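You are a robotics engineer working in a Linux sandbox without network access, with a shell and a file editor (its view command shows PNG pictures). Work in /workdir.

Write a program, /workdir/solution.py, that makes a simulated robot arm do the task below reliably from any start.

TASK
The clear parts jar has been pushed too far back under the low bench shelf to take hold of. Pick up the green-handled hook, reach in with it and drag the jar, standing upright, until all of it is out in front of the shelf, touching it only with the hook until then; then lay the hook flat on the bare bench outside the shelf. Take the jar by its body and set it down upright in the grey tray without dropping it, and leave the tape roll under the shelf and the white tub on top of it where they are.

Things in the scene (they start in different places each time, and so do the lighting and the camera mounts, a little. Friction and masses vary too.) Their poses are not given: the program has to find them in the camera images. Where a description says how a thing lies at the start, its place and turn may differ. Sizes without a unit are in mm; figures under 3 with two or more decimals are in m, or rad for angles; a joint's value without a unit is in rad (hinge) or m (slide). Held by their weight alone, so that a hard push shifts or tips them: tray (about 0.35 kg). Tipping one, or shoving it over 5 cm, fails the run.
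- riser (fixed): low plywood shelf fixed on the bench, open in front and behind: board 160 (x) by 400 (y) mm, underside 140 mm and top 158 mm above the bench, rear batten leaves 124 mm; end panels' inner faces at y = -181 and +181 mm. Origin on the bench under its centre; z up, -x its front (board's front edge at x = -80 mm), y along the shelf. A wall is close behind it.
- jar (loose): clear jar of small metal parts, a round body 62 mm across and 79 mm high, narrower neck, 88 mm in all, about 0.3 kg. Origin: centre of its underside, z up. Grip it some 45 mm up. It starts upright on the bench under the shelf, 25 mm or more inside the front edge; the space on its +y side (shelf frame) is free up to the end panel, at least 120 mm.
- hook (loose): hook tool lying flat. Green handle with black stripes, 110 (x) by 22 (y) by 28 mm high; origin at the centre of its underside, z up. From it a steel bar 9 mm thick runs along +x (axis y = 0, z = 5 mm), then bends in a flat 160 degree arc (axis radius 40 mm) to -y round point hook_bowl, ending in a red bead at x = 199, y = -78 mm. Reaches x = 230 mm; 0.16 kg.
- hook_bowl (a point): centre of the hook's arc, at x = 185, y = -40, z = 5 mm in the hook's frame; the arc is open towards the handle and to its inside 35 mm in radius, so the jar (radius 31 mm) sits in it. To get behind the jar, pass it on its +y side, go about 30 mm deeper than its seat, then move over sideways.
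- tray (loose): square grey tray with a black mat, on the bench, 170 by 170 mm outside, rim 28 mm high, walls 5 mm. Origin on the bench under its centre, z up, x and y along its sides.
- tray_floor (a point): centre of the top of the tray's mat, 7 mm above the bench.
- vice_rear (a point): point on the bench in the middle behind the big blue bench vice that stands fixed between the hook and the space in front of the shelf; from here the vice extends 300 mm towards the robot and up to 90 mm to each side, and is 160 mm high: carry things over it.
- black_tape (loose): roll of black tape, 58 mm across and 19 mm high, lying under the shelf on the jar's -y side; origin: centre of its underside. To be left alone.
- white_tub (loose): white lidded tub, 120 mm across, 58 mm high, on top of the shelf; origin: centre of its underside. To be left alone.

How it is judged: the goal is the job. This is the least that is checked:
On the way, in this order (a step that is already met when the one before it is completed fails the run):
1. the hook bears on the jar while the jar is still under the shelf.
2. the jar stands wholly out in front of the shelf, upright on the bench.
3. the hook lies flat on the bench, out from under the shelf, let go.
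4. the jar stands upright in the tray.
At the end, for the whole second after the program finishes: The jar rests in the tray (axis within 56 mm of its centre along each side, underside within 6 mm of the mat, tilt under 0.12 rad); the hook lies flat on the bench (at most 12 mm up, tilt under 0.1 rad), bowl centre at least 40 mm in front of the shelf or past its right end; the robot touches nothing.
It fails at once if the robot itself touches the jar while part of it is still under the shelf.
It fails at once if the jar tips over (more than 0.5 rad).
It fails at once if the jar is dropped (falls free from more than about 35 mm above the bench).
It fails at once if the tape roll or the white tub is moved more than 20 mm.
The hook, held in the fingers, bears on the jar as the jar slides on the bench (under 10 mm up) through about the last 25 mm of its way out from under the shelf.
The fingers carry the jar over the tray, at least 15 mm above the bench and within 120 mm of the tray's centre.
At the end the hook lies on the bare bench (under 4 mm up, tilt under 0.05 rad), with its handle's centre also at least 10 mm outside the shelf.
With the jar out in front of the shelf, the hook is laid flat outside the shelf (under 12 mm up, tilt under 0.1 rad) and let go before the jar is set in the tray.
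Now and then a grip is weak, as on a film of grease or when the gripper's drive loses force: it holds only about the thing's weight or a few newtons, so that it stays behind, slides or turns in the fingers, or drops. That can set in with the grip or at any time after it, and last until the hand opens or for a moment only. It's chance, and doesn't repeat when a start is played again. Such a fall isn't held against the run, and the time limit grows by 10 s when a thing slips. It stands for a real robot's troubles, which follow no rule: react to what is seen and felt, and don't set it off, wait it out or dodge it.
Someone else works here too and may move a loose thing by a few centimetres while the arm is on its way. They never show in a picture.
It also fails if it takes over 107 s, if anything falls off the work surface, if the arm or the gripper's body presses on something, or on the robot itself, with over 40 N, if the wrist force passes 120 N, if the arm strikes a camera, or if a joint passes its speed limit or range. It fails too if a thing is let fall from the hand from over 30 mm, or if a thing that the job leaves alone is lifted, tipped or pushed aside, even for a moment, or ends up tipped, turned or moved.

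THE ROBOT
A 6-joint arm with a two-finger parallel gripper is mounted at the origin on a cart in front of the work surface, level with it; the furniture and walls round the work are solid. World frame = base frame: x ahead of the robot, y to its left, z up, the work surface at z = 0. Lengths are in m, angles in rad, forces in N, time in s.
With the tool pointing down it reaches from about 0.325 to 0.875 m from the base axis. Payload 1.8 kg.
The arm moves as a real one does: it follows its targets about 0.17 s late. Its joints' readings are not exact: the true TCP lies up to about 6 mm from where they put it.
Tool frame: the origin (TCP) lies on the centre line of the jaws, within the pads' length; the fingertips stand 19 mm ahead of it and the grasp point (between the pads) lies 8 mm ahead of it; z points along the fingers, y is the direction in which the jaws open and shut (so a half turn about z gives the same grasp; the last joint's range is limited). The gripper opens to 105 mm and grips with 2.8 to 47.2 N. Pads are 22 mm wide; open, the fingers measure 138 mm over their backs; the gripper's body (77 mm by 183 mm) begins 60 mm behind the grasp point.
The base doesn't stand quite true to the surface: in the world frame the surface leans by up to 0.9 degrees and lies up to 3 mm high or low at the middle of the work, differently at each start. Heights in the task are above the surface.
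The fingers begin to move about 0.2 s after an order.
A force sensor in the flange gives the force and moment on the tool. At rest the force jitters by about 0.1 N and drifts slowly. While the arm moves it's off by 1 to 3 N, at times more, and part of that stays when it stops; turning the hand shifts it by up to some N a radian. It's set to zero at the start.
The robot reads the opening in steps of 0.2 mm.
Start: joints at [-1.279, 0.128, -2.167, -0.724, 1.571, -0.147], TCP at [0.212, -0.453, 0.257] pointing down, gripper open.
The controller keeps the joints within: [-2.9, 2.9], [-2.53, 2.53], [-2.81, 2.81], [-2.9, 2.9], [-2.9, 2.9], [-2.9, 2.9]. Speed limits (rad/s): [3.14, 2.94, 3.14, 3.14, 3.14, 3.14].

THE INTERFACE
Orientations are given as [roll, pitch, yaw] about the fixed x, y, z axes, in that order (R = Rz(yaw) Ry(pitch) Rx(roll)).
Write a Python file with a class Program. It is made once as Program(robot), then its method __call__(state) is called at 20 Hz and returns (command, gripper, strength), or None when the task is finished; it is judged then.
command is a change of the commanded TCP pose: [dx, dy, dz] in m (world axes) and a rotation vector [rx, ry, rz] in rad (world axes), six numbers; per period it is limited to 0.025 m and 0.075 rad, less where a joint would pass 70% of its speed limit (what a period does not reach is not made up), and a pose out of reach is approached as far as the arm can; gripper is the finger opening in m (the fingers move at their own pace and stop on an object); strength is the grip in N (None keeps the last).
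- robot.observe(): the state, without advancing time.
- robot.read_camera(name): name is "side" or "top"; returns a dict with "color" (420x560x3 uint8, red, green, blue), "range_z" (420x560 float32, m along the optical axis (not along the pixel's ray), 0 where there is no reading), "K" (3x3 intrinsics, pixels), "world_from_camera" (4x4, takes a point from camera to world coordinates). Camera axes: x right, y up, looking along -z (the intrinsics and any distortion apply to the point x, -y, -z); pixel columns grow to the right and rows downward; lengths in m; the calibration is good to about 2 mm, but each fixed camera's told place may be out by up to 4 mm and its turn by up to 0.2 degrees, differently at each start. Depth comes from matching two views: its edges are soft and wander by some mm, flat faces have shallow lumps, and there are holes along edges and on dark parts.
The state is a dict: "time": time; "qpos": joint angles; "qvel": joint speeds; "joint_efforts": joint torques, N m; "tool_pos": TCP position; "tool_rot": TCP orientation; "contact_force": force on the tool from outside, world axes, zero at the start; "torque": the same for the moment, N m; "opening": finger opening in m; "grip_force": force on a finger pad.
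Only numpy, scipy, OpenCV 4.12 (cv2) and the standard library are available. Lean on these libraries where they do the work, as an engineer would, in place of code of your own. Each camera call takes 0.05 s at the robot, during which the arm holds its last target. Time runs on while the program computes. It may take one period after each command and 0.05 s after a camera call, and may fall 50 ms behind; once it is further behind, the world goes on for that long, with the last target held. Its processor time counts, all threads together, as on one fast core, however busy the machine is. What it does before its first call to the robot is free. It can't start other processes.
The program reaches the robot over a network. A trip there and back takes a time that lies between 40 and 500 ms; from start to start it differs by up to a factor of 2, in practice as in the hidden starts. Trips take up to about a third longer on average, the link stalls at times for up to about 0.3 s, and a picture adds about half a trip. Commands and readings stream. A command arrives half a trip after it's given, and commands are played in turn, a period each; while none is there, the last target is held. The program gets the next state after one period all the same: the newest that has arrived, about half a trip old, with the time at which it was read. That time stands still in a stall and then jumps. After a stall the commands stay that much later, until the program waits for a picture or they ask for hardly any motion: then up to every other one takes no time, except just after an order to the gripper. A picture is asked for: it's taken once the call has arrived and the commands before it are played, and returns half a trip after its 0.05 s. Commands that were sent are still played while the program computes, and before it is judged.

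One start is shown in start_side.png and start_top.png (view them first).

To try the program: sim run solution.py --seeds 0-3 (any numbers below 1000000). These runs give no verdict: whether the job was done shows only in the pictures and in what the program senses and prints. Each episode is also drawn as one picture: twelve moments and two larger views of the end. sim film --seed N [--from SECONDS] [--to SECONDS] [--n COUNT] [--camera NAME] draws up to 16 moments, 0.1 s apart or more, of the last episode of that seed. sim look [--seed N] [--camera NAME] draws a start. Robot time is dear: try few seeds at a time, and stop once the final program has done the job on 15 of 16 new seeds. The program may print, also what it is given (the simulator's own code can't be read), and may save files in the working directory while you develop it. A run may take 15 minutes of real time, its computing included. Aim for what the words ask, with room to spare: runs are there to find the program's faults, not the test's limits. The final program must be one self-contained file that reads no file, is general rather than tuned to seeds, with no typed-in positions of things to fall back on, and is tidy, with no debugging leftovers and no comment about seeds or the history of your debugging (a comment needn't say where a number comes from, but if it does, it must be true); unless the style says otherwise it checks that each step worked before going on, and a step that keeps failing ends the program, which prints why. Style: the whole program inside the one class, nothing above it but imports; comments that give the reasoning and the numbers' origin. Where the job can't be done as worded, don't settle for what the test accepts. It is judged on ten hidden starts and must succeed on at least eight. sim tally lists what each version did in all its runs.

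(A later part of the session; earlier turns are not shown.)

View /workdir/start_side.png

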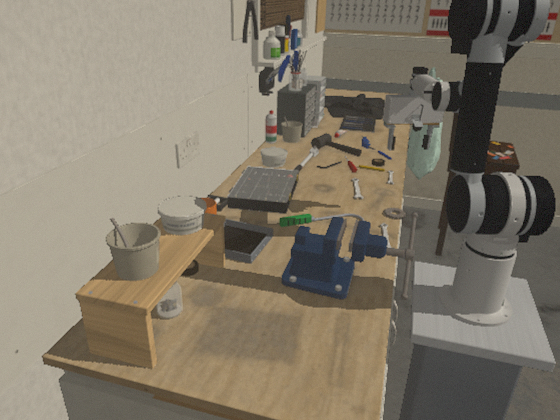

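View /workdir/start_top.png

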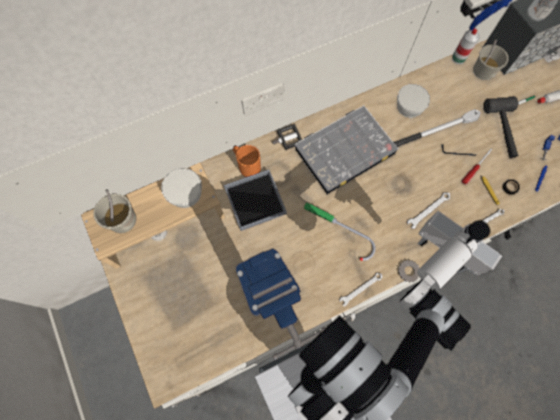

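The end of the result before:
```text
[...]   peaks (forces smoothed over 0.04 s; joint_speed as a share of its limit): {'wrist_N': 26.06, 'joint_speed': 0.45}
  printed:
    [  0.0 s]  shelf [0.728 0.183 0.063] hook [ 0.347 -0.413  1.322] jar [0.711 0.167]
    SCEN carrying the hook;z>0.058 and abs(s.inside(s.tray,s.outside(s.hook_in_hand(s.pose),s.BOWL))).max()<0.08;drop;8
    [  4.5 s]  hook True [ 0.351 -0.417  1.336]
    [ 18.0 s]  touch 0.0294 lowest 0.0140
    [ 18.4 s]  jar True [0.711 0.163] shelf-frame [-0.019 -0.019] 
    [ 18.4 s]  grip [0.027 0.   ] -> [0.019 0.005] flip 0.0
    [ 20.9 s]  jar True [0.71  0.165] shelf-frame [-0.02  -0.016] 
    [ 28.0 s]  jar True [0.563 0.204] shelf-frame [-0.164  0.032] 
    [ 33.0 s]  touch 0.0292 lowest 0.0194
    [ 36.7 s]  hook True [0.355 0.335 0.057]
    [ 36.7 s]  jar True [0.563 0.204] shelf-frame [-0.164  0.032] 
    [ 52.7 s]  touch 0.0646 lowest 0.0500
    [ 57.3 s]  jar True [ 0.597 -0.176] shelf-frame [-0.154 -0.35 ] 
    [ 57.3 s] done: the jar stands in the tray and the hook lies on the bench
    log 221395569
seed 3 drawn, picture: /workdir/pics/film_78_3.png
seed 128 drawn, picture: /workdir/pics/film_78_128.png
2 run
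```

```bash
cd /workdir; sed -n 1,470p solution.py
```

```bash
cd /workdir; sed -n 470,1000p solution.py
```

```text
from collections import Counter
from types import SimpleNamespace

import cv2
import numpy as np
from scipy.optimize import least_squares
from scipy.spatial.transform import Rotation


class Program:
    """Hook the jar out from under the shelf, lay the hook down, stand the jar in the tray.

    Everything is planned in the bench frame: the world frame leaned so that the bench is z = 0.
    A thing's pose is (x, y, yaw). The hand always points at the bench, so its pose is
    (x, y, z, yaw); that yaw is never wrapped, because the last joint cannot turn right round.
    The steps are generators that yield one command per period. A step that finds it has not worked
    raises Setback; run() then has whatever is held put down, looks again and goes on from there.
    """

    class Setback(Exception):
        """A step did not work; the message says why."""

    DT = 0.05
    TRIES = 4  # setbacks of one step that end the program

    # Sizes from the task's description.
    SHELF_HALF = np.array([0.080, 0.200])
    SHELF_TOP = 0.158
    PANEL_Y = 0.181
    JAR_R = 0.031
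    HANDLE_HALF = np.array([0.055, 0.011])
    HANDLE_H = 0.028
    BOWL = np.array([0.185, -0.040])
    BEAD = np.array([0.199, -0.078])
    HOOK_OUTLINE = np.array([[-0.055, 0], [0.055, 0], [0.185, 0.005], [0.217, -0.008], [0.230, -0.040],
                             [0.217, -0.072], [0.199, -0.084]])
    TRAY_HALF = 0.085
    TRAY_RIM = 0.028
    MAT_Z = 0.007
    OPEN = 0.105
    FINGERTIP = 0.019  # ahead of the TCP
    BODY_START = 0.052  # behind the TCP: 60 mm behind the grasp point, which is 8 mm ahead

    # The hand as boxes (centre, half size) in the tool's x and y. The depth pictures show that its
    # 77 mm are a body 44 mm thick plus a narrow bracket on the -x side.
    BODY = (np.array([0, 0]), np.array([0.022, 0.0915]))
    BRACKET = (np.array([-0.0385, 0]), np.array([0.0165, 0.015]))
    # At the start pose the TCP lies this far to the left of the plane that the first joint turns.
    WRIST_OFFSET = 0.073
    WRIST_LIMIT = 2.85  # the last joint stops at 2.9

    GRIP = 45.0  # nearly the most there is; neither thing is fragile
    HANDLE_GRIP_Z = 0.026  # TCP height: fingertips 7 mm up, more than the arm's 6 mm error
    HOOK_BALANCE = 0.028  # roughly the hook's centre of mass along the handle, from the wrist moment
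    JAR_GRIP_Z = 0.055  # TCP height: grasp point 47 mm up, fingertips above the tray's rim
    OVER_VICE = 0.185  # the vice's 160 mm and a margin
    TRAVEL_Z = 0.25  # TCP height at which the empty hand's body clears all that stands on the shelf
    OVERREACH = 0.035  # past the jar's seat: the advised 30 mm and a margin for the cameras

    def __init__(self, robot):
        self.robot = robot
        self.state = None
        self.opening, self.strength = self.OPEN, self.GRIP
        self.held = None  # the opening at which something was gripped
        self.trail = []  # the hand's poses since then
        self.hook_laid = False
        self.camera_error = np.zeros(2)  # where the side camera sees a place, less where the arm has it
        self.job = self.run()

    def __call__(self, state):
        self.state = state
        try:
            return next(self.job), self.opening, self.strength
        except StopIteration:
            return None
        except self.Setback as why:
            self.say(f"giving up: {why}")
            return None

    def say(self, text):
        print(f"[{self.state['time']:5.1f} s] {text}")

    # ------------------------------------------------------------------ the job

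    def run(self):
        self.sent = (self.state["tool_pos"], Rotation.from_euler("xyz", self.state["tool_rot"]))
        for tries_left in reversed(range(self.TRIES)):  # the depth's flaws differ from picture to picture
            try:
                self.survey()
                break
            except self.Setback:
                if not tries_left:
                    raise
        self.pose = self.home = self.measured()
        setbacks = Counter()
        while not self.jar_in_tray():
            try:
                if not (self.hook_laid and self.jar_is_out()):
                    yield from self.use_hook()
                yield from self.move_jar()
            except self.Setback as why:
                self.say(f"{self.doing}: {why}")
                setbacks[self.doing] += 1
                yield from self.free_hand()
                if setbacks[self.doing] >= self.TRIES:
                    raise self.Setback(f"{self.doing} failed {self.TRIES} times")
                yield from self.take_stock()
        self.say("done: the jar stands in the tray and the hook lies on the bench")

    def use_hook(self):
        self.doing, self.hook_laid = "picking up the hook", False
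        yield from self.pick_hook()
        if self.hook_tilt is not None:
            self.doing = "laying the fallen hook flat"
            yield from self.level_hook()
            yield from self.pick_hook()
        if self.hook_at_work():
            # The bead may be hidden there, so allow for the camera's error as last measured.
            self.grip_xy[1] = -self.turned(self.camera_error, -self.hook[2])[1]
        else:
            self.doing = "carrying the hook"
            yield from self.carry_hook()
            self.check_hook_and_jar()
        self.doing = "dragging the jar"
        if not self.jar_is_out():
            if not self.jar_in_mouth():
                yield from self.reach_behind_jar()
            yield from self.drag_jar()
        self.doing = "laying the hook down"
        yield from self.lay_hook()

    def move_jar(self):
        self.doing = "picking up the jar"
        yield from self.pick_jar()
        self.doing = "carrying the jar"
        yield from self.carry_jar()
        self.doing = "setting the jar down"
        yield from self.set_jar_in_tray()

    def free_hand(self):
        """Put down whatever is still in the fingers, open them and rise."""
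        if self.held is not None and not self.hold_lost():
            trail = np.array(self.trail)
            rest = trail[0, 2]
            # Go back the way it came, which ends over a place where it is known to rest.
            back = trail[trail[:, 2] > rest + 0.04][::-3] if self.pose[2] > rest + 0.04 else []
            try:
                yield from self.move(*back, self.raised(rest + 0.04, trail[0]) if len(back) else self.pose,
                                     speed=0.2, committed=True)
            except self.Setback as why:
                self.say(f"going back: {why}")
            yield from self.touch_down(rest - 0.01)
        # Note where to start searching for it.
        if self.held is not None and self.held > self.JAR_R + self.HANDLE_HALF[1]:
            self.jar = self.measured()[:2]
        elif self.held is not None:
            self.hook = self.hook_in_hand()
        yield from self.let_go()
        yield from self.move(self.raised(max(self.pose[2], 0.15)))

    def take_stock(self):
        """Find the hook and the jar afresh; if the arm hides one, swing it aside and look again."""
        for aside in (False, True):
            if aside:
                yield from self.stand_aside()
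            views = self.look("top", "side")
            jar, hook = self.update_jar(views, 0.13), self.update_hook(views)
            self.update_tray(views)
            if jar and hook:
                return
        if not jar:
            raise self.Setback("the jar is not to be seen standing upright")
        self.update_fallen_hook(views)

    # ------------------------------------------------------------------ working the hook

    def pick_hook(self):
        hand = self.plan_hook_grip()
        yield from self.travel(self.raised(hand[2] + (0.05 if self.hook_tilt is None else 0.09), hand))
        # Someone may have moved it while the arm was on its way: look again from just above it.
        for _ in range(self.TRIES if self.hook_tilt is None else 0):
            before, views = self.hook, self.look("top", "side")
            seen = self.update_hook(views)
            if seen:
                shift = self.outside(self.hook, self.HOOK_OUTLINE) - self.outside(before, self.HOOK_OUTLINE)
            else:  # the arm and the vice between them can hide the handle
                shift = self.bead_shift(views, before)
            if np.linalg.norm(shift, axis=-1).max() < 0.012:
                break  # the earlier, unobstructed view is the better one
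            if not seen:
                yield from self.stand_aside()
                if not self.update_hook(self.look("top", "side")):
                    raise self.Setback("the hook is not to be seen lying flat")
            hand = self.plan_hook_grip()
            yield from self.travel(self.raised(hand[2] + 0.05, hand))
            if not seen:
                break
        yield from self.move(hand, speed=0.045)
        yield from self.close_on(2 * self.HANDLE_HALF[1], self.HANDLE_H + 0.006)
        self.hook_z = hand[2] if self.hook_tilt is None else self.HANDLE_GRIP_Z

    def plan_hook_grip(self):
        """Choose the hand's pose on the handle, and note how the hook will then lie in the hand."""
        depth = self.inside(self.shelf, self.jar)[0] + self.SHELF_HALF[0] + self.OVERREACH
        height, pitch = self.hook_tilt or (self.HANDLE_H / 2, 0.0)
        # The bracket had better face away from the shelf, but the last joint may call for a half turn.
        # Either way the hand is to stay 20 to 28 mm short of the shelf when the hook is deepest.
        for flip, room in ((0, 0.022 + 0.028), (np.pi, 0.055 + 0.020)):
            # Held at its centre of mass the hook does not swing down when the grip weakens.
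            ideal = np.clip(self.BOWL[0] - depth - room, -0.035, self.HOOK_BALANCE)
            for along in sorted(np.arange(-0.035, 0.04, 0.002), key=lambda x: abs(x - ideal)):
                xy = self.outside(self.hook, [along * np.cos(pitch), 0])
                z = max(height + along * np.sin(pitch) + self.HANDLE_GRIP_Z - self.HANDLE_H / 2, self.HANDLE_GRIP_Z)
                hand = np.array([*xy, z, self.reachable_yaw(xy, self.hook[2] + flip)])
                for opening in (self.OPEN, 0.05):
                    if self.wrist_allows(hand) and self.hand_clearance(hand, opening) > 0.013:
                        self.grip_xy, self.grip_yaw, self.opening = np.array([along, 0]), flip, opening
                        return hand
        raise self.Setback("there is no room for the hand on the hook's handle")

    def carry_hook(self):
        """Bring the hook to the mouth of the shelf and rest it on the bench there."""
        goal = self.hand_for_bowl(self.mouth(), self.lane(), 0.022)
        beside = self.outside(self.hook, self.HOOK_OUTLINE)[:, 1].min() > self.vice[:, 1].max() + 0.02
        if beside and abs(goal[3] - self.pose[3]) < 0.5 and self.inside(self.shelf, self.jar)[0] > -0.05:
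            yield from self.move(self.raised(goal[2]), goal, speed=0.15)
        else:
            # A grip that is weak from the start shows in the first few centimetres, over a harmless drop.
            yield from self.move(self.raised(self.hook_z + 0.03), speed=0.1)
            yield from self.cross_vice(goal, self.hook_z + self.OVER_VICE)
        yield from self.touch_down(self.hook_z - 0.012)
        if self.pose[2] > self.hook_z + 0.014:
            raise self.Setback("the hook has slid down in the fingers")
        self.hook_z = self.pose[2] - 0.002  # touch_down() eases off by that much

    def cross_vice(self, goal, z):
        """Cross at height z with the hook trailing, which keeps its tip away from the shelf and the tub."""
        yaw, middle = self.grip_yaw - 1.2, self.vice[:, 1].mean()
        # Turned at x = 0.43 m, the 0.23 m hook clears the arm's own column; 0.37 m is just within reach.
        y = np.clip(self.pose[1], middle - 0.3, middle - 0.22) if self.pose[1] < middle - 0.1 else self.pose[1]
        # A hook that falls more than a few centimetres may roll over, so turn it as low as there is room.
        turned = np.array([0.43, y, z, yaw])
        for low in self.hook_z + np.array([0.035, 0.045, 0.07] if self.hook_tilt is None else []):
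            if min(map(self.hook_clearance, np.linspace(self.raised(low), self.raised(low, turned), 30))) > 0.012:
                turned[2] = low
                break
        yield from self.move(self.raised(turned[2]), turned, settle=False)
        route = [self.raised(z)] + ([[0.37, middle, z, yaw]] if self.pose[1] < middle else [])
        route += [[goal[0], goal[1] - 0.04, z, goal[3] - 0.4], self.raised(z - 0.06, goal), goal]
        yield from self.move(*route, speed=0.36, committed=True)

    def level_hook(self):
        """A hook taken while it leaned on something sits askew: press it flat on the bench and let go."""
        pitch = self.hook_tilt[1]
        hang = 0.23 * np.sin(-pitch) if pitch < 0 else 0.09 * np.sin(pitch)
        goal = self.hand_for_bowl(self.mouth() - 0.02, self.lane() - 0.04, 0.03 + hang)
        yield from self.cross_vice(goal, max(self.pose[2] + 0.03, self.hook_z + self.OVER_VICE + max(hang, 0.05)))
        self.strength = 12.0  # ample for 1.6 N, yet the handle turns between the pads
        yield from self.move(self.raised(self.hook_z + 0.02), speed=0.04, committed=True)
        yield from self.touch_down(self.hook_z - 0.01)
        self.hook, self.hook_tilt = self.hook_in_hand(), None
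        yield from self.let_go()

    def check_hook_and_jar(self):
        """Measure the held hook with the camera that sees the jar, so that the camera's error cancels."""
        views = self.look("side")
        self.update_jar(views, 0.1)
        self.update_camera_error(views[-1])
        shift = self.bead_shift(views, self.hook_in_hand())
        # Along the handle a shift is harmless once known; across it, a large one means the tip hangs or rears.
        if np.any(np.abs(shift) > [0.03, 0.02]):
            raise self.Setback("the hook has moved in the hand")
        self.grip_xy = self.grip_xy - shift
        self.hook = self.hook_in_hand()

    def reach_behind_jar(self):
        x, y = self.inside(self.shelf, self.outside(self.hook, self.BOWL))
        yield from self.move(self.hand_for_bowl(x, y), self.hand_for_bowl(self.mouth(), y),
                             self.hand_for_bowl(self.mouth(), self.lane()), speed=0.1, settle=False)
        # The hand hides the jar from the side camera once it is within about 0.19 m: last look before that.
        for _ in range(2):
            before = self.jar
            stop = self.inside(self.shelf, self.jar)[0] - 0.2 + self.BOWL[0] - self.grip_xy[0]
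            yield from self.move(self.hand_for_bowl(stop, self.lane()), speed=0.1)
            self.update_jar(self.look("side"), 0.07)
            if np.linalg.norm(self.jar - before) < 0.01:
                break
            self.say("the jar has been moved")
        x, y = self.inside(self.shelf, self.jar)
        # Separate moves, so that the corner behind the jar is not cut.
        yield from self.move(self.hand_for_bowl(x + self.OVERREACH, self.lane()), speed=0.08, settle=False)
        yield from self.move(self.hand_for_bowl(x + self.OVERREACH, y), speed=0.08, settle=False)

    def drag_jar(self):
        x, y = self.inside(self.shelf, self.jar)
        start = self.inside(self.shelf, self.outside(self.hook_in_hand(self.pose), self.BOWL))[0]
        # 88 mm out, the hook can come off the jar again without its tip going back under the shelf.
        out = -self.SHELF_HALF[0] - 0.088
        # End 120 to 150 mm from the vice: room for the hand on one side and for the hook on the other.
        gap = self.outside(self.shelf, [out, y])[1] - self.vice[:, 1].max()
        end = y + np.clip(gap, 0.12, 0.15) - gap
        route = [(max(start, x), y), (x - 0.004, y)]  # 4 mm is the jar's play in the bowl
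        edge = -self.SHELF_HALF[0] - self.JAR_R
        if x > edge:
            route.append((edge, max(y, (y + end) / 2)))  # never towards the tape while under the shelf
        yield from self.move(*(self.hand_for_bowl(*point) for point in [*route, (out, end)]), speed=0.06)
        self.jar = self.outside(self.shelf, [(x + out) / 2, end])
        views = self.look("side")
        self.hook = self.hook_in_hand()
        if not self.update_jar(views, 0.13) or not self.jar_is_out():
            raise self.Setback("the jar has not come out")
        if np.linalg.norm(self.jar - self.outside(self.hook, self.BOWL)) > 0.016:
            raise self.Setback("the hook has moved in the hand")

    def lay_hook(self):
        x, y = self.inside(self.shelf, self.jar)
        if self.jar_in_mouth():
            # Off the jar the way it went on: a little deeper, then aside until the bead is 20 mm clear.
            yield from self.move(self.hand_for_bowl(x + self.OVERREACH, y), speed=0.1, settle=False)
            yield from self.move(self.hand_for_bowl(x + self.OVERREACH, y + 0.095), speed=0.1, settle=False)
        # The tip ends about 50 mm in front of the shelf.
        yield from self.move(self.hand_for_bowl(-self.SHELF_HALF[0] - 0.095, y + 0.1), speed=0.1)
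        yield from self.touch_down(self.hook_z - 0.008)
        self.hook = self.hook_in_hand()
        yield from self.let_go()
        yield from self.move(self.raised(0.13), settle=False)
        self.hook_laid = True  # pick_jar() checks it by sight

    def mouth(self):
        """The bowl's x in the shelf frame when the hook's tip is 25 mm short of the shelf."""
        return -self.SHELF_HALF[0] - 0.025 - 0.045

    def lane(self):
        """The bowl's y in the shelf frame that lets the hook pass between the jar and the end panel."""
        near = self.inside(self.shelf, self.jar)[1] + self.JAR_R + 0.044  # the bead would brush the jar
        far = self.PANEL_Y - 0.047  # the bar would brush the panel
        return min((near + far) / 2, near + 0.022, far - 0.005)

    def hook_in_hand(self, hand=None):
        hand = self.measured() if hand is None else hand
        yaw = hand[3] - self.grip_yaw
        return np.array([*(hand[:2] - self.turned(self.grip_xy, yaw)), yaw])

    def hand_for_bowl(self, x, y, lift=0.006):
        """The hand's pose that holds the bowl at (x, y) of the shelf frame, with the hook pointing in.

        The handle is swung to the left as far as the vice or the last joint's range calls for.
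        The lift keeps the hook off the bench, yet so low that its pull cannot tip the jar.
        """
        bowl = self.outside(self.shelf, [x, y])
        for turn in np.arange(0, 0.3, 0.02):
            yaw = self.shelf[2] - turn
            xy = bowl + self.turned(self.grip_xy - self.BOWL, yaw)
            hand = np.array([*xy, self.hook_z + lift, yaw + self.grip_yaw])
            if self.wrist_allows(hand) and self.hand_clearance(hand, 0.022, self.vice) > 0.018:
                if self.hand_clearance(hand, 0.022) < 0.008:
                    raise self.Setback("the hook is held too short to reach that far")
                return hand
        raise self.Setback("there is no room for the hand beside the vice")

    def hook_clearance(self, hand):
        """The gap between the held hook, taken as a box, and the things on the bench."""
        low, high = self.HOOK_OUTLINE.min(0), self.HOOK_OUTLINE.max(0)
        tops = self.obstacles()
        beside = self.box_distance(self.inside(self.hook_in_hand(hand), tops) - (low + high) / 2, (high - low) / 2 + 0.01)
        return np.maximum(beside, hand[2] - self.hook_z - tops[:, 2]).min()

    def jar_in_mouth(self):
        x, y = self.inside(self.hook, self.jar)
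        return 0.06 < x < self.BEAD[0] and -0.115 < y < 0

    def hook_at_work(self):
        """Whether the hook is partly under the shelf or round the jar, so that it must not be lifted."""
        outline = self.inside(self.shelf, self.outside(self.hook, self.HOOK_OUTLINE))
        under = self.box_distance(outline, [self.SHELF_HALF[0], self.PANEL_Y]).min() < 0.01
        return abs(self.wrap(self.hook[2] - self.shelf[2])) < 1 and (under or self.jar_in_mouth())

    def hook_is_stowed(self):
        outline = self.inside(self.shelf, self.outside(self.hook, self.HOOK_OUTLINE))
        return (self.hook_tilt is None and not self.jar_in_mouth()
                and self.box_distance(outline, self.SHELF_HALF).min() > 0.01)

    # ------------------------------------------------------------------ moving the jar

    def jar_is_out(self):
        return self.box_distance(self.inside(self.shelf, self.jar), self.SHELF_HALF) > self.JAR_R + 0.012

    def jar_in_tray(self):
        # Against the tray's wall the jar's axis is 49 mm from the centre.
        return np.abs(self.inside(self.tray, self.jar)).max() < 0.054

    def hand_for_jar(self, z):
        # Jaws along the shelf, so that the hand turns its thin side to it.
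        return np.array([*(self.jar - self.camera_error), z, self.shelf[2]])

    def pick_jar(self):
        self.opening = self.OPEN
        for _ in range(self.TRIES):
            before = self.jar
            yield from self.travel(self.hand_for_jar(0.125))  # fingertips 18 mm above the jar
            views = self.look("top", "side")
            self.update_tray(views)
            self.update_camera_error(views[-1])
            if self.update_hook(views) and not self.hook_is_stowed():
                self.hook_laid = False
                raise self.Setback("the hook does not lie clear of the shelf and the jar")
            if not self.update_jar(views, 0.08) or not self.jar_is_out():
                raise self.Setback("the jar is not where it was")
            if np.linalg.norm(self.jar - before) < 0.01:
                break
            self.say("the jar has been moved")
        yield from self.move(self.hand_for_jar(0.115), self.hand_for_jar(self.JAR_GRIP_Z), speed=0.05)
        yield from self.close_on(2 * self.JAR_R, 2 * self.JAR_R + 0.006)

    def carry_jar(self):
        """Carry it along the shelf's front, then round the shelf's end to above the tray.

        A jar that slips from a height may tip, so it goes as low as the vice allows: through the
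        aisle behind the vice if that is wide enough, otherwise over it.
        """
        rear = self.inside(self.shelf, self.vice)[:, 0].max()
        # Midway in the aisle, but at least 18 mm from the shelf, under which it must not be touched.
        x = -self.SHELF_HALF[0] - np.clip((-self.SHELF_HALF[0] - rear) / 2, self.JAR_R + 0.018, 0.085)
        start, end = self.inside(self.shelf, self.pose), self.inside(self.shelf, self.place_in_tray())
        corners = [start, (x, start[1] - 0.02), (x, end[1]), end] if start[1] > end[1] + 0.04 else [start, end]
        way = self.outside(self.shelf, np.concatenate([np.linspace(a, b, 25) for a, b in zip(corners, corners[1:])]))
        way = np.c_[way, np.zeros(len(way)), np.full(len(way), self.pose[3])]
        at_tray = max(np.argmax(self.box_distance(self.inside(self.tray, way), self.TRAY_HALF) < self.JAR_R + 0.025), 1)

        def clears_vice(hand):
            beside = np.linalg.norm(self.vice[:, :2] - hand[:2], axis=1) - self.JAR_R
            above = hand[2] - self.JAR_GRIP_Z - self.vice[:, 2]
            return min(np.maximum(beside, above).min(), self.hand_clearance(hand, 2 * self.JAR_R, self.vice)) > 0.014

        lift = next((lift for lift in np.arange(0.02, self.OVER_VICE, 0.02)
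                     if all(clears_vice(self.raised(self.JAR_GRIP_Z + lift, hand)) for hand in way)), self.OVER_VICE)
        way[:, 2] = self.JAR_GRIP_Z + lift
        # A grip that is weak from the start shows in the first few centimetres, over a harmless drop.
        yield from self.move(self.raised(self.JAR_GRIP_Z + 0.02), speed=0.08)
        yield from self.move(*way[:at_tray], speed=0.15, committed=lift > 0.05)
        # High enough to clear the tray's rim even if it has slid 30 mm between the pads.
        way[:, 2] = self.JAR_GRIP_Z + max(lift, self.TRAY_RIM + 0.035)
        yield from self.move(*way[at_tray - 1:], speed=0.15, committed=True)

    def place_in_tray(self):
        """The tray's centre, or a little off it if the hand would come within 22 mm of the shelf's end."""
        x, y = self.inside(self.shelf, self.tray)
        return self.outside(self.shelf, [x, min(y, -self.SHELF_HALF[1] - self.BODY[1][1] - 0.022)])

    def set_jar_in_tray(self):
        self.update_tray(self.look("top", "side"))
        self.jar = self.place_in_tray()
        hand = np.array([*self.jar, *self.pose[2:]])
        # The jar may have slid up to 42 mm between the pads unnoticed, so feel for the mat from there.
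        yield from self.move(hand, self.raised(self.JAR_GRIP_Z + self.MAT_Z + 0.042, hand), speed=0.12, committed=True)
        yield from self.touch_down(self.JAR_GRIP_Z - 0.005)
        yield from self.let_go()
        yield from self.move(self.raised(0.16), settle=False)
        yield from self.stand_aside()
        views = self.look("top", "side")
        self.update_tray(views)
        if not self.update_jar(views, 0.1) or not self.jar_in_tray():
            raise self.Setback("the jar does not stand in the tray")

    # ------------------------------------------------------------------ moving the arm

    def measured(self):
        position = self.lean.inv().apply(self.state["tool_pos"] - self.origin)
        yaw = self.state["qpos"][0] - self.state["qpos"][5]  # tells which turn the tool's yaw is on
        return np.array([*position, yaw + self.wrap(self.state["tool_rot"][2] - yaw)])
```

```text
        return np.array([*position, yaw + self.wrap(self.state["tool_rot"][2] - yaw)])

    def step(self, pose):
        """The command that takes the arm's target to this pose."""
        position = self.origin + self.lean.apply(pose[:3])
        rotation = self.lean * Rotation.from_euler("xyz", [np.pi, 0, pose[3]])
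        command = np.r_[position - self.sent[0], (rotation * self.sent[1].inv()).as_rotvec()]
        self.pose, self.sent = np.array(pose, float), (position, rotation)
        self.trail.append(self.pose)
        return command

    def raised(self, z, pose=None):
        x, y, _, yaw = self.pose if pose is None else pose
        return np.array([x, y, z, yaw])

    def path(self, poses, speed, ramp=8):
        """One pose per period along straight legs, smoothed over `ramp` periods.

        1.3 rad/s and the speeds used here stay under the limits per period, so no command is cut short.
        """
        poses = np.array([self.pose, *poses], float)
        legs = np.diff(poses, axis=0)
        times = np.r_[0, np.cumsum(np.maximum(np.linalg.norm(legs[:, :3], axis=1) / speed, np.abs(legs[:, 3]) / 1.3))]
        ticks = np.arange(2 - ramp, int(times[-1] / self.DT) + ramp + 1) * self.DT
        window = np.hanning(ramp + 2)[1:-1]
        return np.array([np.convolve(np.interp(ticks, times, axis), window / window.sum(), "valid")
                         for axis in poses.T]).T

    def move(self, *poses, speed=0.3, settle=True, committed=False):
        """Move through the poses, stopping on a knock or a failing grip.

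        On a committed move there is nowhere nearer to put the load down, so a weak grip alone does not stop it.
        """
        self.usual_force = self.state["contact_force"]
        for pose in self.path(poses, speed):
            yield self.step(pose)
            yield from self.watch(committed)
        if not settle:
            return
        for _ in range(60):
            # The arm comes to rest up to about 3 mm off its target.
            error = np.abs(self.measured() - self.pose)
            if error[:3].max() < 0.0035 and error[3] < 0.01 and np.abs(self.state["qvel"]).max() < 0.03:
                return
            yield np.zeros(6)
            yield from self.watch(committed)
        raise self.Setback("the arm does not reach its target")

    def watch(self, committed):
        # The force reading creeps by about 4 N per radian of hand turn, so compare it with its recent past.
        change = self.state["contact_force"] - self.usual_force
        self.usual_force = self.usual_force + 0.05 * change
        if np.linalg.norm(change) > 18:
            why = "the hand ran into something"
        elif self.held is not None and self.hold_lost():
            why = "it has slipped out of the fingers"
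        elif self.held is not None and not committed and self.state["grip_force"] < 0.6 * self.strength:
            why = "the grip has gone weak"
        else:
            return
        for pose in self.path([self.measured()], 0.35, 4):
            yield self.step(pose)
        yield from self.pause(10)
        raise self.Setback(why)

    def pause(self, periods):
        for _ in range(periods):
            yield np.zeros(6)

    def travel(self, goal):
        """Take the empty hand to a pose: straight if that way is clear, otherwise over everything."""
        above = self.raised(max(goal[2], min(self.pose[2], 0.13)), goal)
        way = np.linspace(self.pose, above, 15)
        if all(self.hand_clearance(hand, self.OPEN) > 0.012 and np.hypot(*hand[:2]) > 0.35 for hand in way):
            yield from self.move(above, goal)
            return
        z, middle = max(self.TRAVEL_Z, goal[2]), self.vice[:, 1].mean()
        route = [self.raised(z)]
        if (self.pose[1] - middle) * (goal[1] - middle) < 0:
            route.append([0.42, middle, z, (self.pose[3] + goal[3]) / 2])  # in reach, and well short of the shelf
        yield from self.move(*route, self.raised(z, goal), goal)

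    def stand_aside(self):
        """Go back to where the arm started, from where it hides none of the work."""
        yield from self.travel(np.array([*self.home[:3], np.clip(self.pose[3], self.home[3] - 2, self.home[3] + 2)]))

    def touch_down(self, lowest):
        """Lower the load until the surface takes it, or to a height at which it must be down.

        An order shows in the readings about half a second later and the arm yields about 1 mm
        per 6 N, so 9 mm/s keeps the push near 25 N.
        """
        forces = []
        for _ in range(4):
            forces.append(self.state["contact_force"][2])
            yield np.zeros(6)
        periods_down = stale = 0
        while periods_down < 12 and not self.hold_lost():
            if self.state["contact_force"][2] - np.mean(forces) > 5:
                yield self.step(self.raised(self.measured()[2] + 0.002))
                yield from self.pause(8)
                return
            before = self.state["time"]
            descent = 0.009 * self.DT if stale < 2 else 0  # hold still while the link stalls
            yield self.step(self.raised(max(self.pose[2] - descent, lowest)))
            stale = stale + 1 if self.state["time"] == before else 0
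            periods_down += self.pose[2] <= lowest

    def close_on(self, width, widest):
        start, self.opening, self.strength = self.opening, 0.0, self.GRIP
        recent = []
        for _ in range(80):
            yield np.zeros(6)
            recent = [*recent[-4:], (self.state["time"], self.state["opening"])]
            span, travel = np.ptp(recent, axis=0)
            if span > 0.12 and travel < 0.0005 and self.state["opening"] < start - 0.01:
                break
        if not width - 0.005 < self.state["opening"] < widest:
            raise self.Setback(f"the fingers closed to {self.state['opening'] * 1000:.0f} mm")
        self.held, self.trail = self.state["opening"], [self.pose]

    def hold_lost(self):
        return self.state["opening"] < self.held - 0.008

    def let_go(self):
        # Wide enough to be free of it, but no wider, in case it lies close to something.
        self.opening = min(max(self.held or 0, self.state["opening"]) + 0.045, self.OPEN)
        self.held = None
        for _ in range(60):
            yield np.zeros(6)
            if self.state["opening"] > self.opening - 0.006:
                return
        raise self.Setback("the fingers do not open")

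    # ------------------------------------------------------------------ geometry

    @staticmethod
    def turned(xy, angle):
        c, s = np.cos(angle), np.sin(angle)
        return np.asarray(xy) @ np.array([[c, s], [-s, c]])

    def inside(self, frame, points):
        """Points of the bench frame, as (x, y) in a thing's own frame."""
        return self.turned(np.asarray(points)[..., :2] - frame[:2], -frame[2])

    def outside(self, frame, xy):
        """Points of a thing's own frame, as (x, y) in the bench frame."""
        return self.turned(xy, frame[2]) + frame[:2]

    @staticmethod
    def wrap(angle):
        return (angle + np.pi) % (2 * np.pi) - np.pi

    @staticmethod
    def box_distance(points, half):
        """Signed distance from a box centred on the origin."""
        q = np.abs(points) - half
        return np.linalg.norm(np.maximum(q, 0), axis=-1) + np.minimum(q.max(-1), 0)

    def first_joint(self, xy):
        return np.arctan2(xy[1], xy[0]) - np.arcsin(self.WRIST_OFFSET / np.hypot(xy[0], xy[1]))

    def wrist_allows(self, hand):
        # With the tool pointing down, its yaw is the first joint's angle less the last one's.
        return abs(self.first_joint(hand) - hand[3]) < self.WRIST_LIMIT

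    def reachable_yaw(self, xy, yaw):
        return self.first_joint(xy) + self.wrap(yaw - self.first_joint(xy))

    def obstacles(self):
        """Points on the top faces of the things that stay put and of the tray."""
        tray = self.outside(self.tray, np.mgrid[-8:9, -8:9].reshape(2, -1).T * self.TRAY_HALF / 8)
        rim = tray[np.abs(self.inside(self.tray, tray)).max(1) > 0.08]
        return np.r_[self.fixed, np.c_[rim, np.full(len(rim), self.TRAY_RIM)]]

    def hand_clearance(self, hand, opening, tops=None):
        """The gap between the hand and things given as points on their top faces."""
        tops = self.obstacles() if tops is None else tops
        local = self.inside(hand[[0, 1, 3]], tops)
        fingers = (np.array([0, 0]), np.array([0.011, opening / 2 + 0.0165]))
        parts = ((self.BODY, self.BODY_START), (self.BRACKET, self.BODY_START), (fingers, -self.FINGERTIP))
        return min(np.maximum(self.box_distance(local - centre, half), hand[2] + bottom - tops[:, 2]).min()
                   for (centre, half), bottom in parts)

    # ------------------------------------------------------------------ cameras

    def survey(self):
        shots = {name: self.robot.read_camera(name) for name in ("top", "side")}
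        self.calibrate(shots)
        top, side = (self.view(name, shot) for name, shot in shots.items())
        self.shelf = self.find_shelf(top, side)
        self.vice, clutter = self.find_vice_and_clutter(top)
        # What stands on the shelf counts as part of it, up to the height that the hand travels at.
        board = self.outside(self.shelf, np.mgrid[-0.08:0.081:0.02, -0.2:0.201:0.01].reshape(2, -1).T)
        self.fixed = np.r_[self.vice, clutter, np.c_[board, np.full(len(board), self.TRAVEL_Z - 0.04)]]
        self.hook, self.hook_tilt = self.find_hook([top]), None
        self.jar = self.find_jar_wall(side, [0, 0], [0.07, 0.15])
        if self.jar is None:
            self.jar = self.find_jar_outline(side)
        self.tray = self.find_tray([top])
        for name, pose in (("hook", self.hook), ("jar", self.jar), ("tray", self.tray)):
            if pose is None:
                raise self.Setback(f"the {name} is not to be seen")

    def calibrate(self, shots):
        """Fix the bench frame, and correct each camera so that it sees the bench at z = 0."""
        rays, planes = {}, {}
        for name, shot in shots.items():
            rows, cols = np.indices(shot["range_z"].shape)
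            k, place = shot["K"], shot["world_from_camera"]
            rays[name] = np.dstack([(cols - k[0, 2]) / k[0, 0], (k[1, 2] - rows) / k[1, 1],
                                    -np.ones(rows.shape)]) @ place[:3, :3].T
            points = place[:3, 3] + rays[name] * shot["range_z"][..., None]
            planes[name] = self.fit_bench(points[shot["range_z"] > 0])
        middle = planes["top"][0] * [1, 1, 0]
        heights = {name: (point - middle) @ normal / normal[2] for name, (point, normal) in planes.items()}
        # The cameras' heights differ by up to about 12 mm but the bench is within 3 mm of 0: trust them by half.
        height = np.clip(0.5 * np.mean(list(heights.values())), -0.003, 0.003)
        self.lean = Rotation.align_vectors([sum(normal for _, normal in planes.values())], [[0, 0, 1]])[0]
        self.origin = middle + [0, 0, height] - self.lean.apply(middle)
        self.cameras = {}
        for name, shot in shots.items():
            level = Rotation.align_vectors([[0, 0, 1]], [planes[name][1]])[0].as_matrix()
            eye = level @ (shot["world_from_camera"][:3, 3] - middle - [0, 0, height]) + middle
            # The rest is the camera's told place or the scale of its depth; put half on each.
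            error = heights[name] - height
            scale = (eye[2] - error / 2) / (eye[2] - error)
            eye[2] -= error / 2
            self.cameras[name] = (eye.astype(np.float32), (rays[name] @ level.T * scale).astype(np.float32))

    def fit_bench(self, points):
        """A point on the bench and its normal, from the points near z = 0."""
        points = points[self.in_reach(points) & (points[:, 0] < 0.8) & (np.abs(points[:, 2]) < 0.025)]
        middle = points[:, :2].mean(0)
        terms = np.c_[points[:, :2] - middle, np.ones(len(points))]
        keep = np.ones(len(points), bool)
        for band in (0.012, 0.008, 0.006, 0.006):  # narrowing down to about twice the depth's lumps
            fit = np.linalg.lstsq(terms[keep], points[keep, 2], rcond=None)[0]
            keep = np.abs(terms @ fit - points[:, 2]) < band
        normal = np.array([-fit[0], -fit[1], 1.0])
        return np.array([*middle, fit[2]]), normal / np.linalg.norm(normal)

    def view(self, name, shot):
        """A picture as bench-frame points and colour classes, from ratios that hardly change with the lighting."""
        eye, rays = self.cameras[name]
        points, valid = eye + rays * shot["range_z"][..., None], shot["range_z"] > 0
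        red, green, blue = cv2.split(shot["color"].astype(np.float32))
        other = np.maximum(red, blue)
        bench = valid & self.in_reach(points) & (np.abs(points[..., 2]) < 0.01)
        # The constants in the divisors keep the noise on black parts from passing for colour.
        warmth = (red - blue) / (red + blue + 20)
        greenish = ((green - other) / (green + other + 60) > 0.06).astype(np.uint8)
        _, blobs, stats, _ = cv2.connectedComponentsWithStats(greenish)
        return SimpleNamespace(
            eye=eye, rays=rays, valid=valid, points=points,
            green=(blobs > 0) & (stats[blobs, cv2.CC_STAT_AREA] >= 6),
            redness=(red - green) / (red + green + 20) * (red - green > 15),
            blue=warmth < np.median(warmth[bench]) - 0.25,  # grey is about 0.17 below wood
            warmth=warmth / np.median(warmth[bench]),  # 1 on the bench's wood, near 0 on grey
            light=green / np.median(green[bench]))  # 1 on the lit bench, about 0.45 in shadow

    def look(self, *names):
        views = [self.view(name, self.robot.read_camera(name)) for name in names]
        self.state = self.robot.observe()
        return views

    @staticmethod
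    def at_height(view, rays, height):
        """Where rays cross a level; for small things this beats the depth's soft edges."""
        return view.eye[:2] + rays[..., :2] * ((height - view.eye[2]) / rays[..., 2:])

    @staticmethod
    def in_reach(points):
        return (points[..., 0] > 0.2) & (np.hypot(points[..., 0], points[..., 1]) < 0.95)

    @staticmethod
    def main_blob(mask, sought):
        """That blob of the mask, small gaps bridged, which holds most of the sought pixels."""
        closed = cv2.morphologyEx(mask.astype(np.uint8), cv2.MORPH_CLOSE, np.ones((7, 7)))
        labels = cv2.connectedComponents(closed)[1]
        return mask & (labels == np.bincount(labels[sought], minlength=1).argmax())

    # ------------------------------------------------------------------ finding things

    def find_shelf(self, top, side):
        """Roughly from the board's outline seen from above, then exactly from its faces seen from the side."""
        height = top.points[..., 2] - self.SHELF_TOP
        wall = np.median(top.points[top.valid & (height > 0.1) & (top.points[..., 0] > 0.5)][:, 0])
< truncated lines 289-296 >
...e angle - 90)) / 2])

        def misfit(pose, points):
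            folded = np.c_[np.abs(self.inside(pose, points)), points[:, 2]]
            return np.minimum(self.box_distance(folded - [0, 0, 0.149], [0.08, 0.2, 0.009]),  # the board
                              self.box_distance(folded - [0, 0.19, 0.07], [0.08, 0.009, 0.08]))  # an end panel

        points = side.points[side.valid & (side.points[..., 2] > 0.02) & (side.points[..., 2] < 0.166)]
        points = points[self.box_distance(self.inside(pose, points), self.SHELF_HALF) < 0.06]
        for band in (0.035, 0.012):
            close = points[misfit(pose, points) < band]
            pose = least_squares(misfit, pose, args=(close,), loss="cauchy", f_scale=band / 4).x
        if np.median(np.abs(misfit(pose, top.points[board]))) > 0.004 or misfit(pose, top.points[board]).max() > 0.025:
            raise self.Setback("the cameras disagree about the shelf")
        return pose

    def find_vice_and_clutter(self, top):
        """Points on the vice, and on whatever else stands on the bench higher than the hook."""
        z = top.points[..., 2]
        beside = top.valid & self.in_reach(top.points) & (z > 0) & (z < 0.18)
        beside &= self.box_distance(self.inside(self.shelf, top.points), self.SHELF_HALF) > 0.02
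        smooth = cv2.morphologyEx(z, cv2.MORPH_GRADIENT, np.ones((3, 3))) < 0.025  # no strays along edges
        tall, blue = beside & smooth & (z > 0.04), beside & top.blue
        # Glare can wash out much of its blue and its jaws are steel, so height fills in the rest.
        vice = self.main_blob(tall | blue, blue)
        if (vice & blue).sum() < 100:
            raise self.Setback("the vice is not to be seen")
        return top.points[vice], top.points[tall & ~vice][::3]

    def update_camera_error(self, side):
        """Fit the hand's body, above its bracket, to the side view and compare with the arm's own reading."""
        hand, points = self.measured(), side.points[side.valid]
        local = self.inside(hand[[0, 1, 3]], points[np.abs(points[:, 2] - hand[2] - 0.115) < 0.025])
        local = local[self.box_distance(local, self.BODY[1]) < 0.02]
        if len(local) > 300:
            fit = least_squares(lambda shift: self.box_distance(local - shift, self.BODY[1]), [0, 0],
                                loss="cauchy", f_scale=0.003, bounds=(-0.015, 0.015))
            self.camera_error = self.turned(fit.x, hand[3])

    def update_jar(self, views, within):
        """Search round the jar's last place by the most exact means that works; say whether it was seen."""
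        side, top = views[-1], views[0]
        found = self.find_jar_wall(side, self.inside(self.shelf, self.jar), [within, within])
        if found is None and top is not side:
            found = self.find_jar_top(top, within)
        if found is None:
            found = self.find_jar_outline(side)
        if found is None or np.linalg.norm(found - self.jar) > 1.5 * within:
            return False
        self.jar = found
        return True

    def find_jar_wall(self, side, centre, half):
        """Fit a circle of the jar's radius to the near half of its wall, within a box of the shelf frame."""
        z = side.points[..., 2]
        # Greyer than wood and lighter than the tape; above the hook's bar and below the jar's shoulder.
        glass = side.valid & (side.warmth < 0.8) & (side.light > 0.25) & ~side.blue & ~side.green
        local = self.inside(self.shelf, side.points[glass & (z > 0.013) & (z < 0.079)])
        panel = self.box_distance(np.abs(local) - [0, 0.19], [0.08, 0.01]) < 0.012
        local = local[~panel & (np.abs(local - centre) < np.add(half, 0.05)).all(1)]
        towards = self.inside(self.shelf, side.eye) - centre
        towards /= np.linalg.norm(towards)

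        def votes(axis, points):
            """+1 for a point on the wall; -1 just outside it, where a flat face would carry on."""
            offset = points - axis[..., None, :]
            gap = np.linalg.norm(offset, axis=-1) - self.JAR_R
            return (offset @ towards > 0.005) * (1 * (np.abs(gap) < 0.004) - (np.abs(gap - 0.014) < 0.008))

        grid = np.mgrid[-half[0]:half[0]:0.004, -half[1]:half[1]:0.004].reshape(2, -1).T + centre
        axis = grid[np.argmax(votes(grid, local[::1 + len(local) // 300]).sum(1))]
        for _ in range(2):
            vote = votes(axis, local)
            wall = local[vote > 0]
            if vote.sum() < max(25, 0.6 * len(wall)):
                return None
            axis = least_squares(lambda c: np.linalg.norm(wall - c, axis=1) - self.JAR_R, axis).x
        if np.ptp(wall @ [towards[1], -towards[0]]) < 0.022:
            return None  # a sliver of wall does not fix the axis
        axis_xy = self.outside(self.shelf, axis)
        if self.box_distance(axis, self.SHELF_HALF) > self.JAR_R:
            # In the open its top must show too: lying on its side it would reach only 62 mm.
            high = side.points[side.valid & (z > 0.069) & (z < 0.1)]
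            if np.sum(np.linalg.norm(high[:, :2] - axis_xy, axis=1) < self.JAR_R + 0.004) < 15:
                return None
        return axis_xy

    def find_jar_outline(self, side):
        """Under the shelf only a sliver of the jar may show, too thin for depth: match its outline instead."""
        foot, shoulder, board = (self.inside(self.shelf, self.at_height(side, side.rays, z)) for z in (0.002, 0.079, 0.14))
        eye = self.inside(self.shelf, side.eye)
        at_panel = eye[0] + (foot[..., 0] - eye[0]) * (self.SHELF_HALF[1] - eye[1]) / (foot[..., 1] - eye[1])
        # The rays that pass the board and the near panel, by 4 mm, and are not stopped by the arm.
        hidden = cv2.dilate((side.valid & (side.points[..., 2] > 0.1) & (side.warmth < 0.6)).astype(np.uint8), np.ones((5, 5)))
        under = ((np.maximum(board[..., 0], at_panel) < -self.SHELF_HALF[0] - 0.004) & (side.rays[..., 2] < 0)
                 & (foot[..., 0] > -self.SHELF_HALF[0]) & (np.abs(foot[..., 1]) < self.PANEL_Y) & (hidden == 0))
        if under.sum() < 200:
            return None
        under &= side.light > 0.7 * np.median(side.light[under])  # not the tape
        glassy = np.clip((0.8 - side.warmth[under] / np.median(side.warmth[under])) / 0.15, -1, 1)
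        foot, rise = foot[under], (shoulder - foot)[under]
        axis = np.zeros(2)
        for half, pitch in (((0.06, 0.15), 0.006), ((0.008, 0.008), 0.001)):
            grid = np.mgrid[-half[0]:half[0]:pitch, -half[1]:half[1]:pitch].reshape(2, -1).T + axis
            offset = grid[:, None] - foot
            nearest = np.clip((offset * rise).sum(-1) / (rise * rise).sum(-1), 0, 1)
            score = (np.linalg.norm(offset - nearest[..., None] * rise, axis=-1) < self.JAR_R) @ glassy
            axis = grid[np.argmax(score)]
        return self.outside(self.shelf, axis) if score.max() > 30 else None

    def find_jar_top(self, top, within):
        """From above the open jar is a ring 62 mm across and 88 mm high; lying down it would reach only 62 mm."""
        near = top.valid & ~top.blue & (np.linalg.norm(top.points[..., :2] - self.jar, axis=-1) < within + 0.03)
        near &= self.box_distance(self.inside(self.shelf, top.points), self.SHELF_HALF) > 0.01
        ring = near & (top.points[..., 2] > 0.045) & (top.points[..., 2] < 0.11)
        count, labels = cv2.connectedComponents(ring.astype(np.uint8))
        found = []
        for points in (top.points[labels == label] for label in range(1, count)):
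            if len(points) > 100 and np.percentile(points[:, 2], 90) > 0.07:
                centre, radius = cv2.minEnclosingCircle(np.ascontiguousarray(points[:, :2]))
                if abs(radius - self.JAR_R) < 0.009:
                    found.append(np.array(centre))
        return min(found, key=lambda centre: np.linalg.norm(centre - self.jar), default=None)

    @staticmethod
    def red_dots(view):
        """The rays and the points of small red spots, of which the hook's bead is one."""
        _, labels, stats, _ = cv2.connectedComponentsWithStats((view.redness > 0.2).astype(np.uint8))
        rays, points = [], []
        for label in np.flatnonzero((stats[:, cv2.CC_STAT_AREA] >= 2) & (stats[:, cv2.CC_STAT_AREA] <= 50)):
            x, y, w, h, _ = stats[label]
            box = np.s_[y:y + h, x:x + w]
            spot = labels[box] == label
            if view.redness[box][spot].max() > 0.25:
                rays.append(np.average(view.rays[box][spot], axis=0, weights=view.redness[box][spot] - 0.15))
                points.extend(view.points[box][spot & view.valid[box]][:1])
        return np.reshape(rays, (-1, 3)), np.reshape(points, (-1, 3))

    def bead_shift(self, views, hook):
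        """How far the nearest red dot lies from the bead of a hook at this pose, in the hook's frame."""
        dots = np.concatenate([self.at_height(view, self.red_dots(view)[0], 0.005) for view in views])
        return min(self.inside(hook, dots) - self.BEAD, key=np.linalg.norm, default=np.full(2, np.inf))

    def update_hook(self, views):
        found = self.find_hook(views, self.hook)
        if found is not None:
            self.hook, self.hook_tilt = found, None
        return found is not None

    def find_hook(self, views, last=None):
        """Fit a hook lying flat to what shows of its green handle and its red bead."""
        spots, heights, pull, beads = [], [], [], []
        for view in views:
            green = view.green & view.valid & self.in_reach(view.points) & (np.abs(view.points[..., 2]) < 0.25)
            rays = view.rays[green]
            # A green pixel's ray meets the handle somewhere between its underside and its top.
            spots.append(np.stack([self.at_height(view, rays, z) for z in np.linspace(0, self.HANDLE_H, 5)], 1))
            heights.append(view.points[green][:, 2])
            # Only from steeply above do the pixels also lie evenly about the handle's axis.
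            pull.append((rays[:, 2] / np.linalg.norm(rays, axis=1)) ** 6)
            beads.append(self.at_height(view, self.red_dots(view)[0], 0.005))
        spots, heights, pull = map(np.concatenate, (spots, heights, pull))
        if len(spots) < 20 or np.median(heights) > self.HANDLE_H + 0.008:
            return None
        keep = np.flatnonzero(np.linalg.norm(spots[:, 2] - np.median(spots[:, 2], 0), axis=1) < 0.11)
        if len(keep) < 20:
            return None
        spots, pull = (values[keep[::1 + len(keep) // 200]] for values in (spots, pull))
        centre = spots[:, 2].mean(0)
        starts = [np.array([*centre, np.arctan2(*(bead - centre)[::-1]) - np.arctan2(*self.BEAD[::-1])])
                  for bead in np.concatenate(beads)
                  if abs(np.linalg.norm(bead - centre) - np.linalg.norm(self.BEAD)) < self.HANDLE_HALF[0]]

        def misfit(pose, start, seen):
            local = self.inside(pose, spots)
            stray = np.maximum(self.box_distance(local, self.HANDLE_HALF).min(1), 0)
            return np.r_[np.r_[4 * stray, pull * local[:, 2, 1]] / np.sqrt(len(spots)),
                         (self.outside(pose, self.BEAD) - seen).ravel(),
                         (pose - start) * [0.03, 0.03, 0.003]]  # holds still whatever the pictures leave open

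        fits = []
        for start in starts + ([] if last is None else [last]):
            expected = self.outside(start, self.BEAD)
            seen = [dots[np.argmin(np.linalg.norm(dots - expected, axis=1))] for dots in beads if len(dots)]
            seen = np.reshape([dot for dot in seen if np.linalg.norm(dot - expected) < 0.06], (-1, 2))
            fit = least_squares(misfit, start, args=(start, seen), x_scale=[1, 1, 5], max_nfev=20)
            stray, _, bead = map(np.linalg.norm, np.split(fit.fun[:-3], [len(spots), 2 * len(spots)]))
            if len(seen):
                sound = bead < 0.02  # the two cameras may disagree by that much
            else:
                # Without the bead, trust the last sense only if the handle has not gone far
                # and no bead shows on the wrong side of it.
                mirrored = self.outside(fit.x, self.BEAD * [1, -1])
                sound = (np.all(np.abs(fit.x - start) < [0.1, 0.1, 0.4])
                         and not np.any(np.linalg.norm(np.concatenate(beads) - mirrored, axis=1) < 0.07))
            if sound and stray < 0.006:
                fits.append((not len(seen), fit.cost, fit.x))
        return min(fits, key=lambda fit: fit[:2])[2] if fits else None

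    def update_fallen_hook(self, views):
        """A dropped hook may lean on something: take the handle's axis from depth, its sense from the bead."""
        points = np.concatenate([
            view.points[view.valid & (cv2.erode(view.green.astype(np.uint8), np.ones((3, 3))) > 0)
                        & self.in_reach(view.points) & (np.abs(view.points[..., 2]) < 0.25)] for view in views])
        if len(points) < 40:
            raise self.Setback("the hook is not to be seen")
        points = points[np.linalg.norm(points - np.median(points, 0), axis=1) < 0.075]
        line = cv2.fitLine(points, cv2.DIST_HUBER, 0.008, 0.001, 0.001).ravel()
        axis, centre = line[:3], line[3:]
        # The points lie on the faces that show, about 8 mm above the axis.
        centre = centre + axis * np.mean(np.percentile((points - centre) @ axis, [3, 97])) - [0, 0, 0.008]
        dots = np.concatenate([self.red_dots(view)[1] for view in views]) - centre
        along = dots @ axis
        miss = np.hypot(np.abs(along) - self.BEAD[0], np.linalg.norm(np.cross(dots, axis), axis=1) + self.BEAD[1])
        if not len(miss) or miss.min() > 0.1:
            raise self.Setback("the hook's bead is not to be seen beside its handle")
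        axis = axis * np.sign(along[np.argmin(miss)])
        # Right way up, the bead lies to the right of the axis.
        if np.cross(axis, [0, 0, 1]) @ dots[np.argmin(miss)] < 0.03 * np.hypot(*axis[:2]):
            raise self.Setback("the hook has rolled over, and this program cannot right it")
        self.hook = np.array([*centre[:2], np.arctan2(axis[1], axis[0])], float)
        self.hook_tilt = (float(centre[2]), float(np.arcsin(axis[2])))

    def update_tray(self, views):
        # Seen past the arm the tray is placed only to about 15 mm, so smaller changes are ignored.
        found = self.find_tray(views, self.tray)
        if found is not None and np.linalg.norm(found[:2] - self.tray[:2]) > 0.018:
            self.say("the tray has been moved")
            self.tray = found

    def find_tray(self, views, last=None):
        """Match a grey square with wood round it to a map of the low points; hidden places do not count."""
        cell, corner, shape = 0.005, np.array([0.2, -0.8]), (140, 320)
        votes, count = np.zeros(shape, np.float32), np.zeros(shape, np.float32)
        for view in views:
            low = view.valid & (np.abs(view.points[..., 2] - 0.01) < 0.025) & self.in_reach(view.points)
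```

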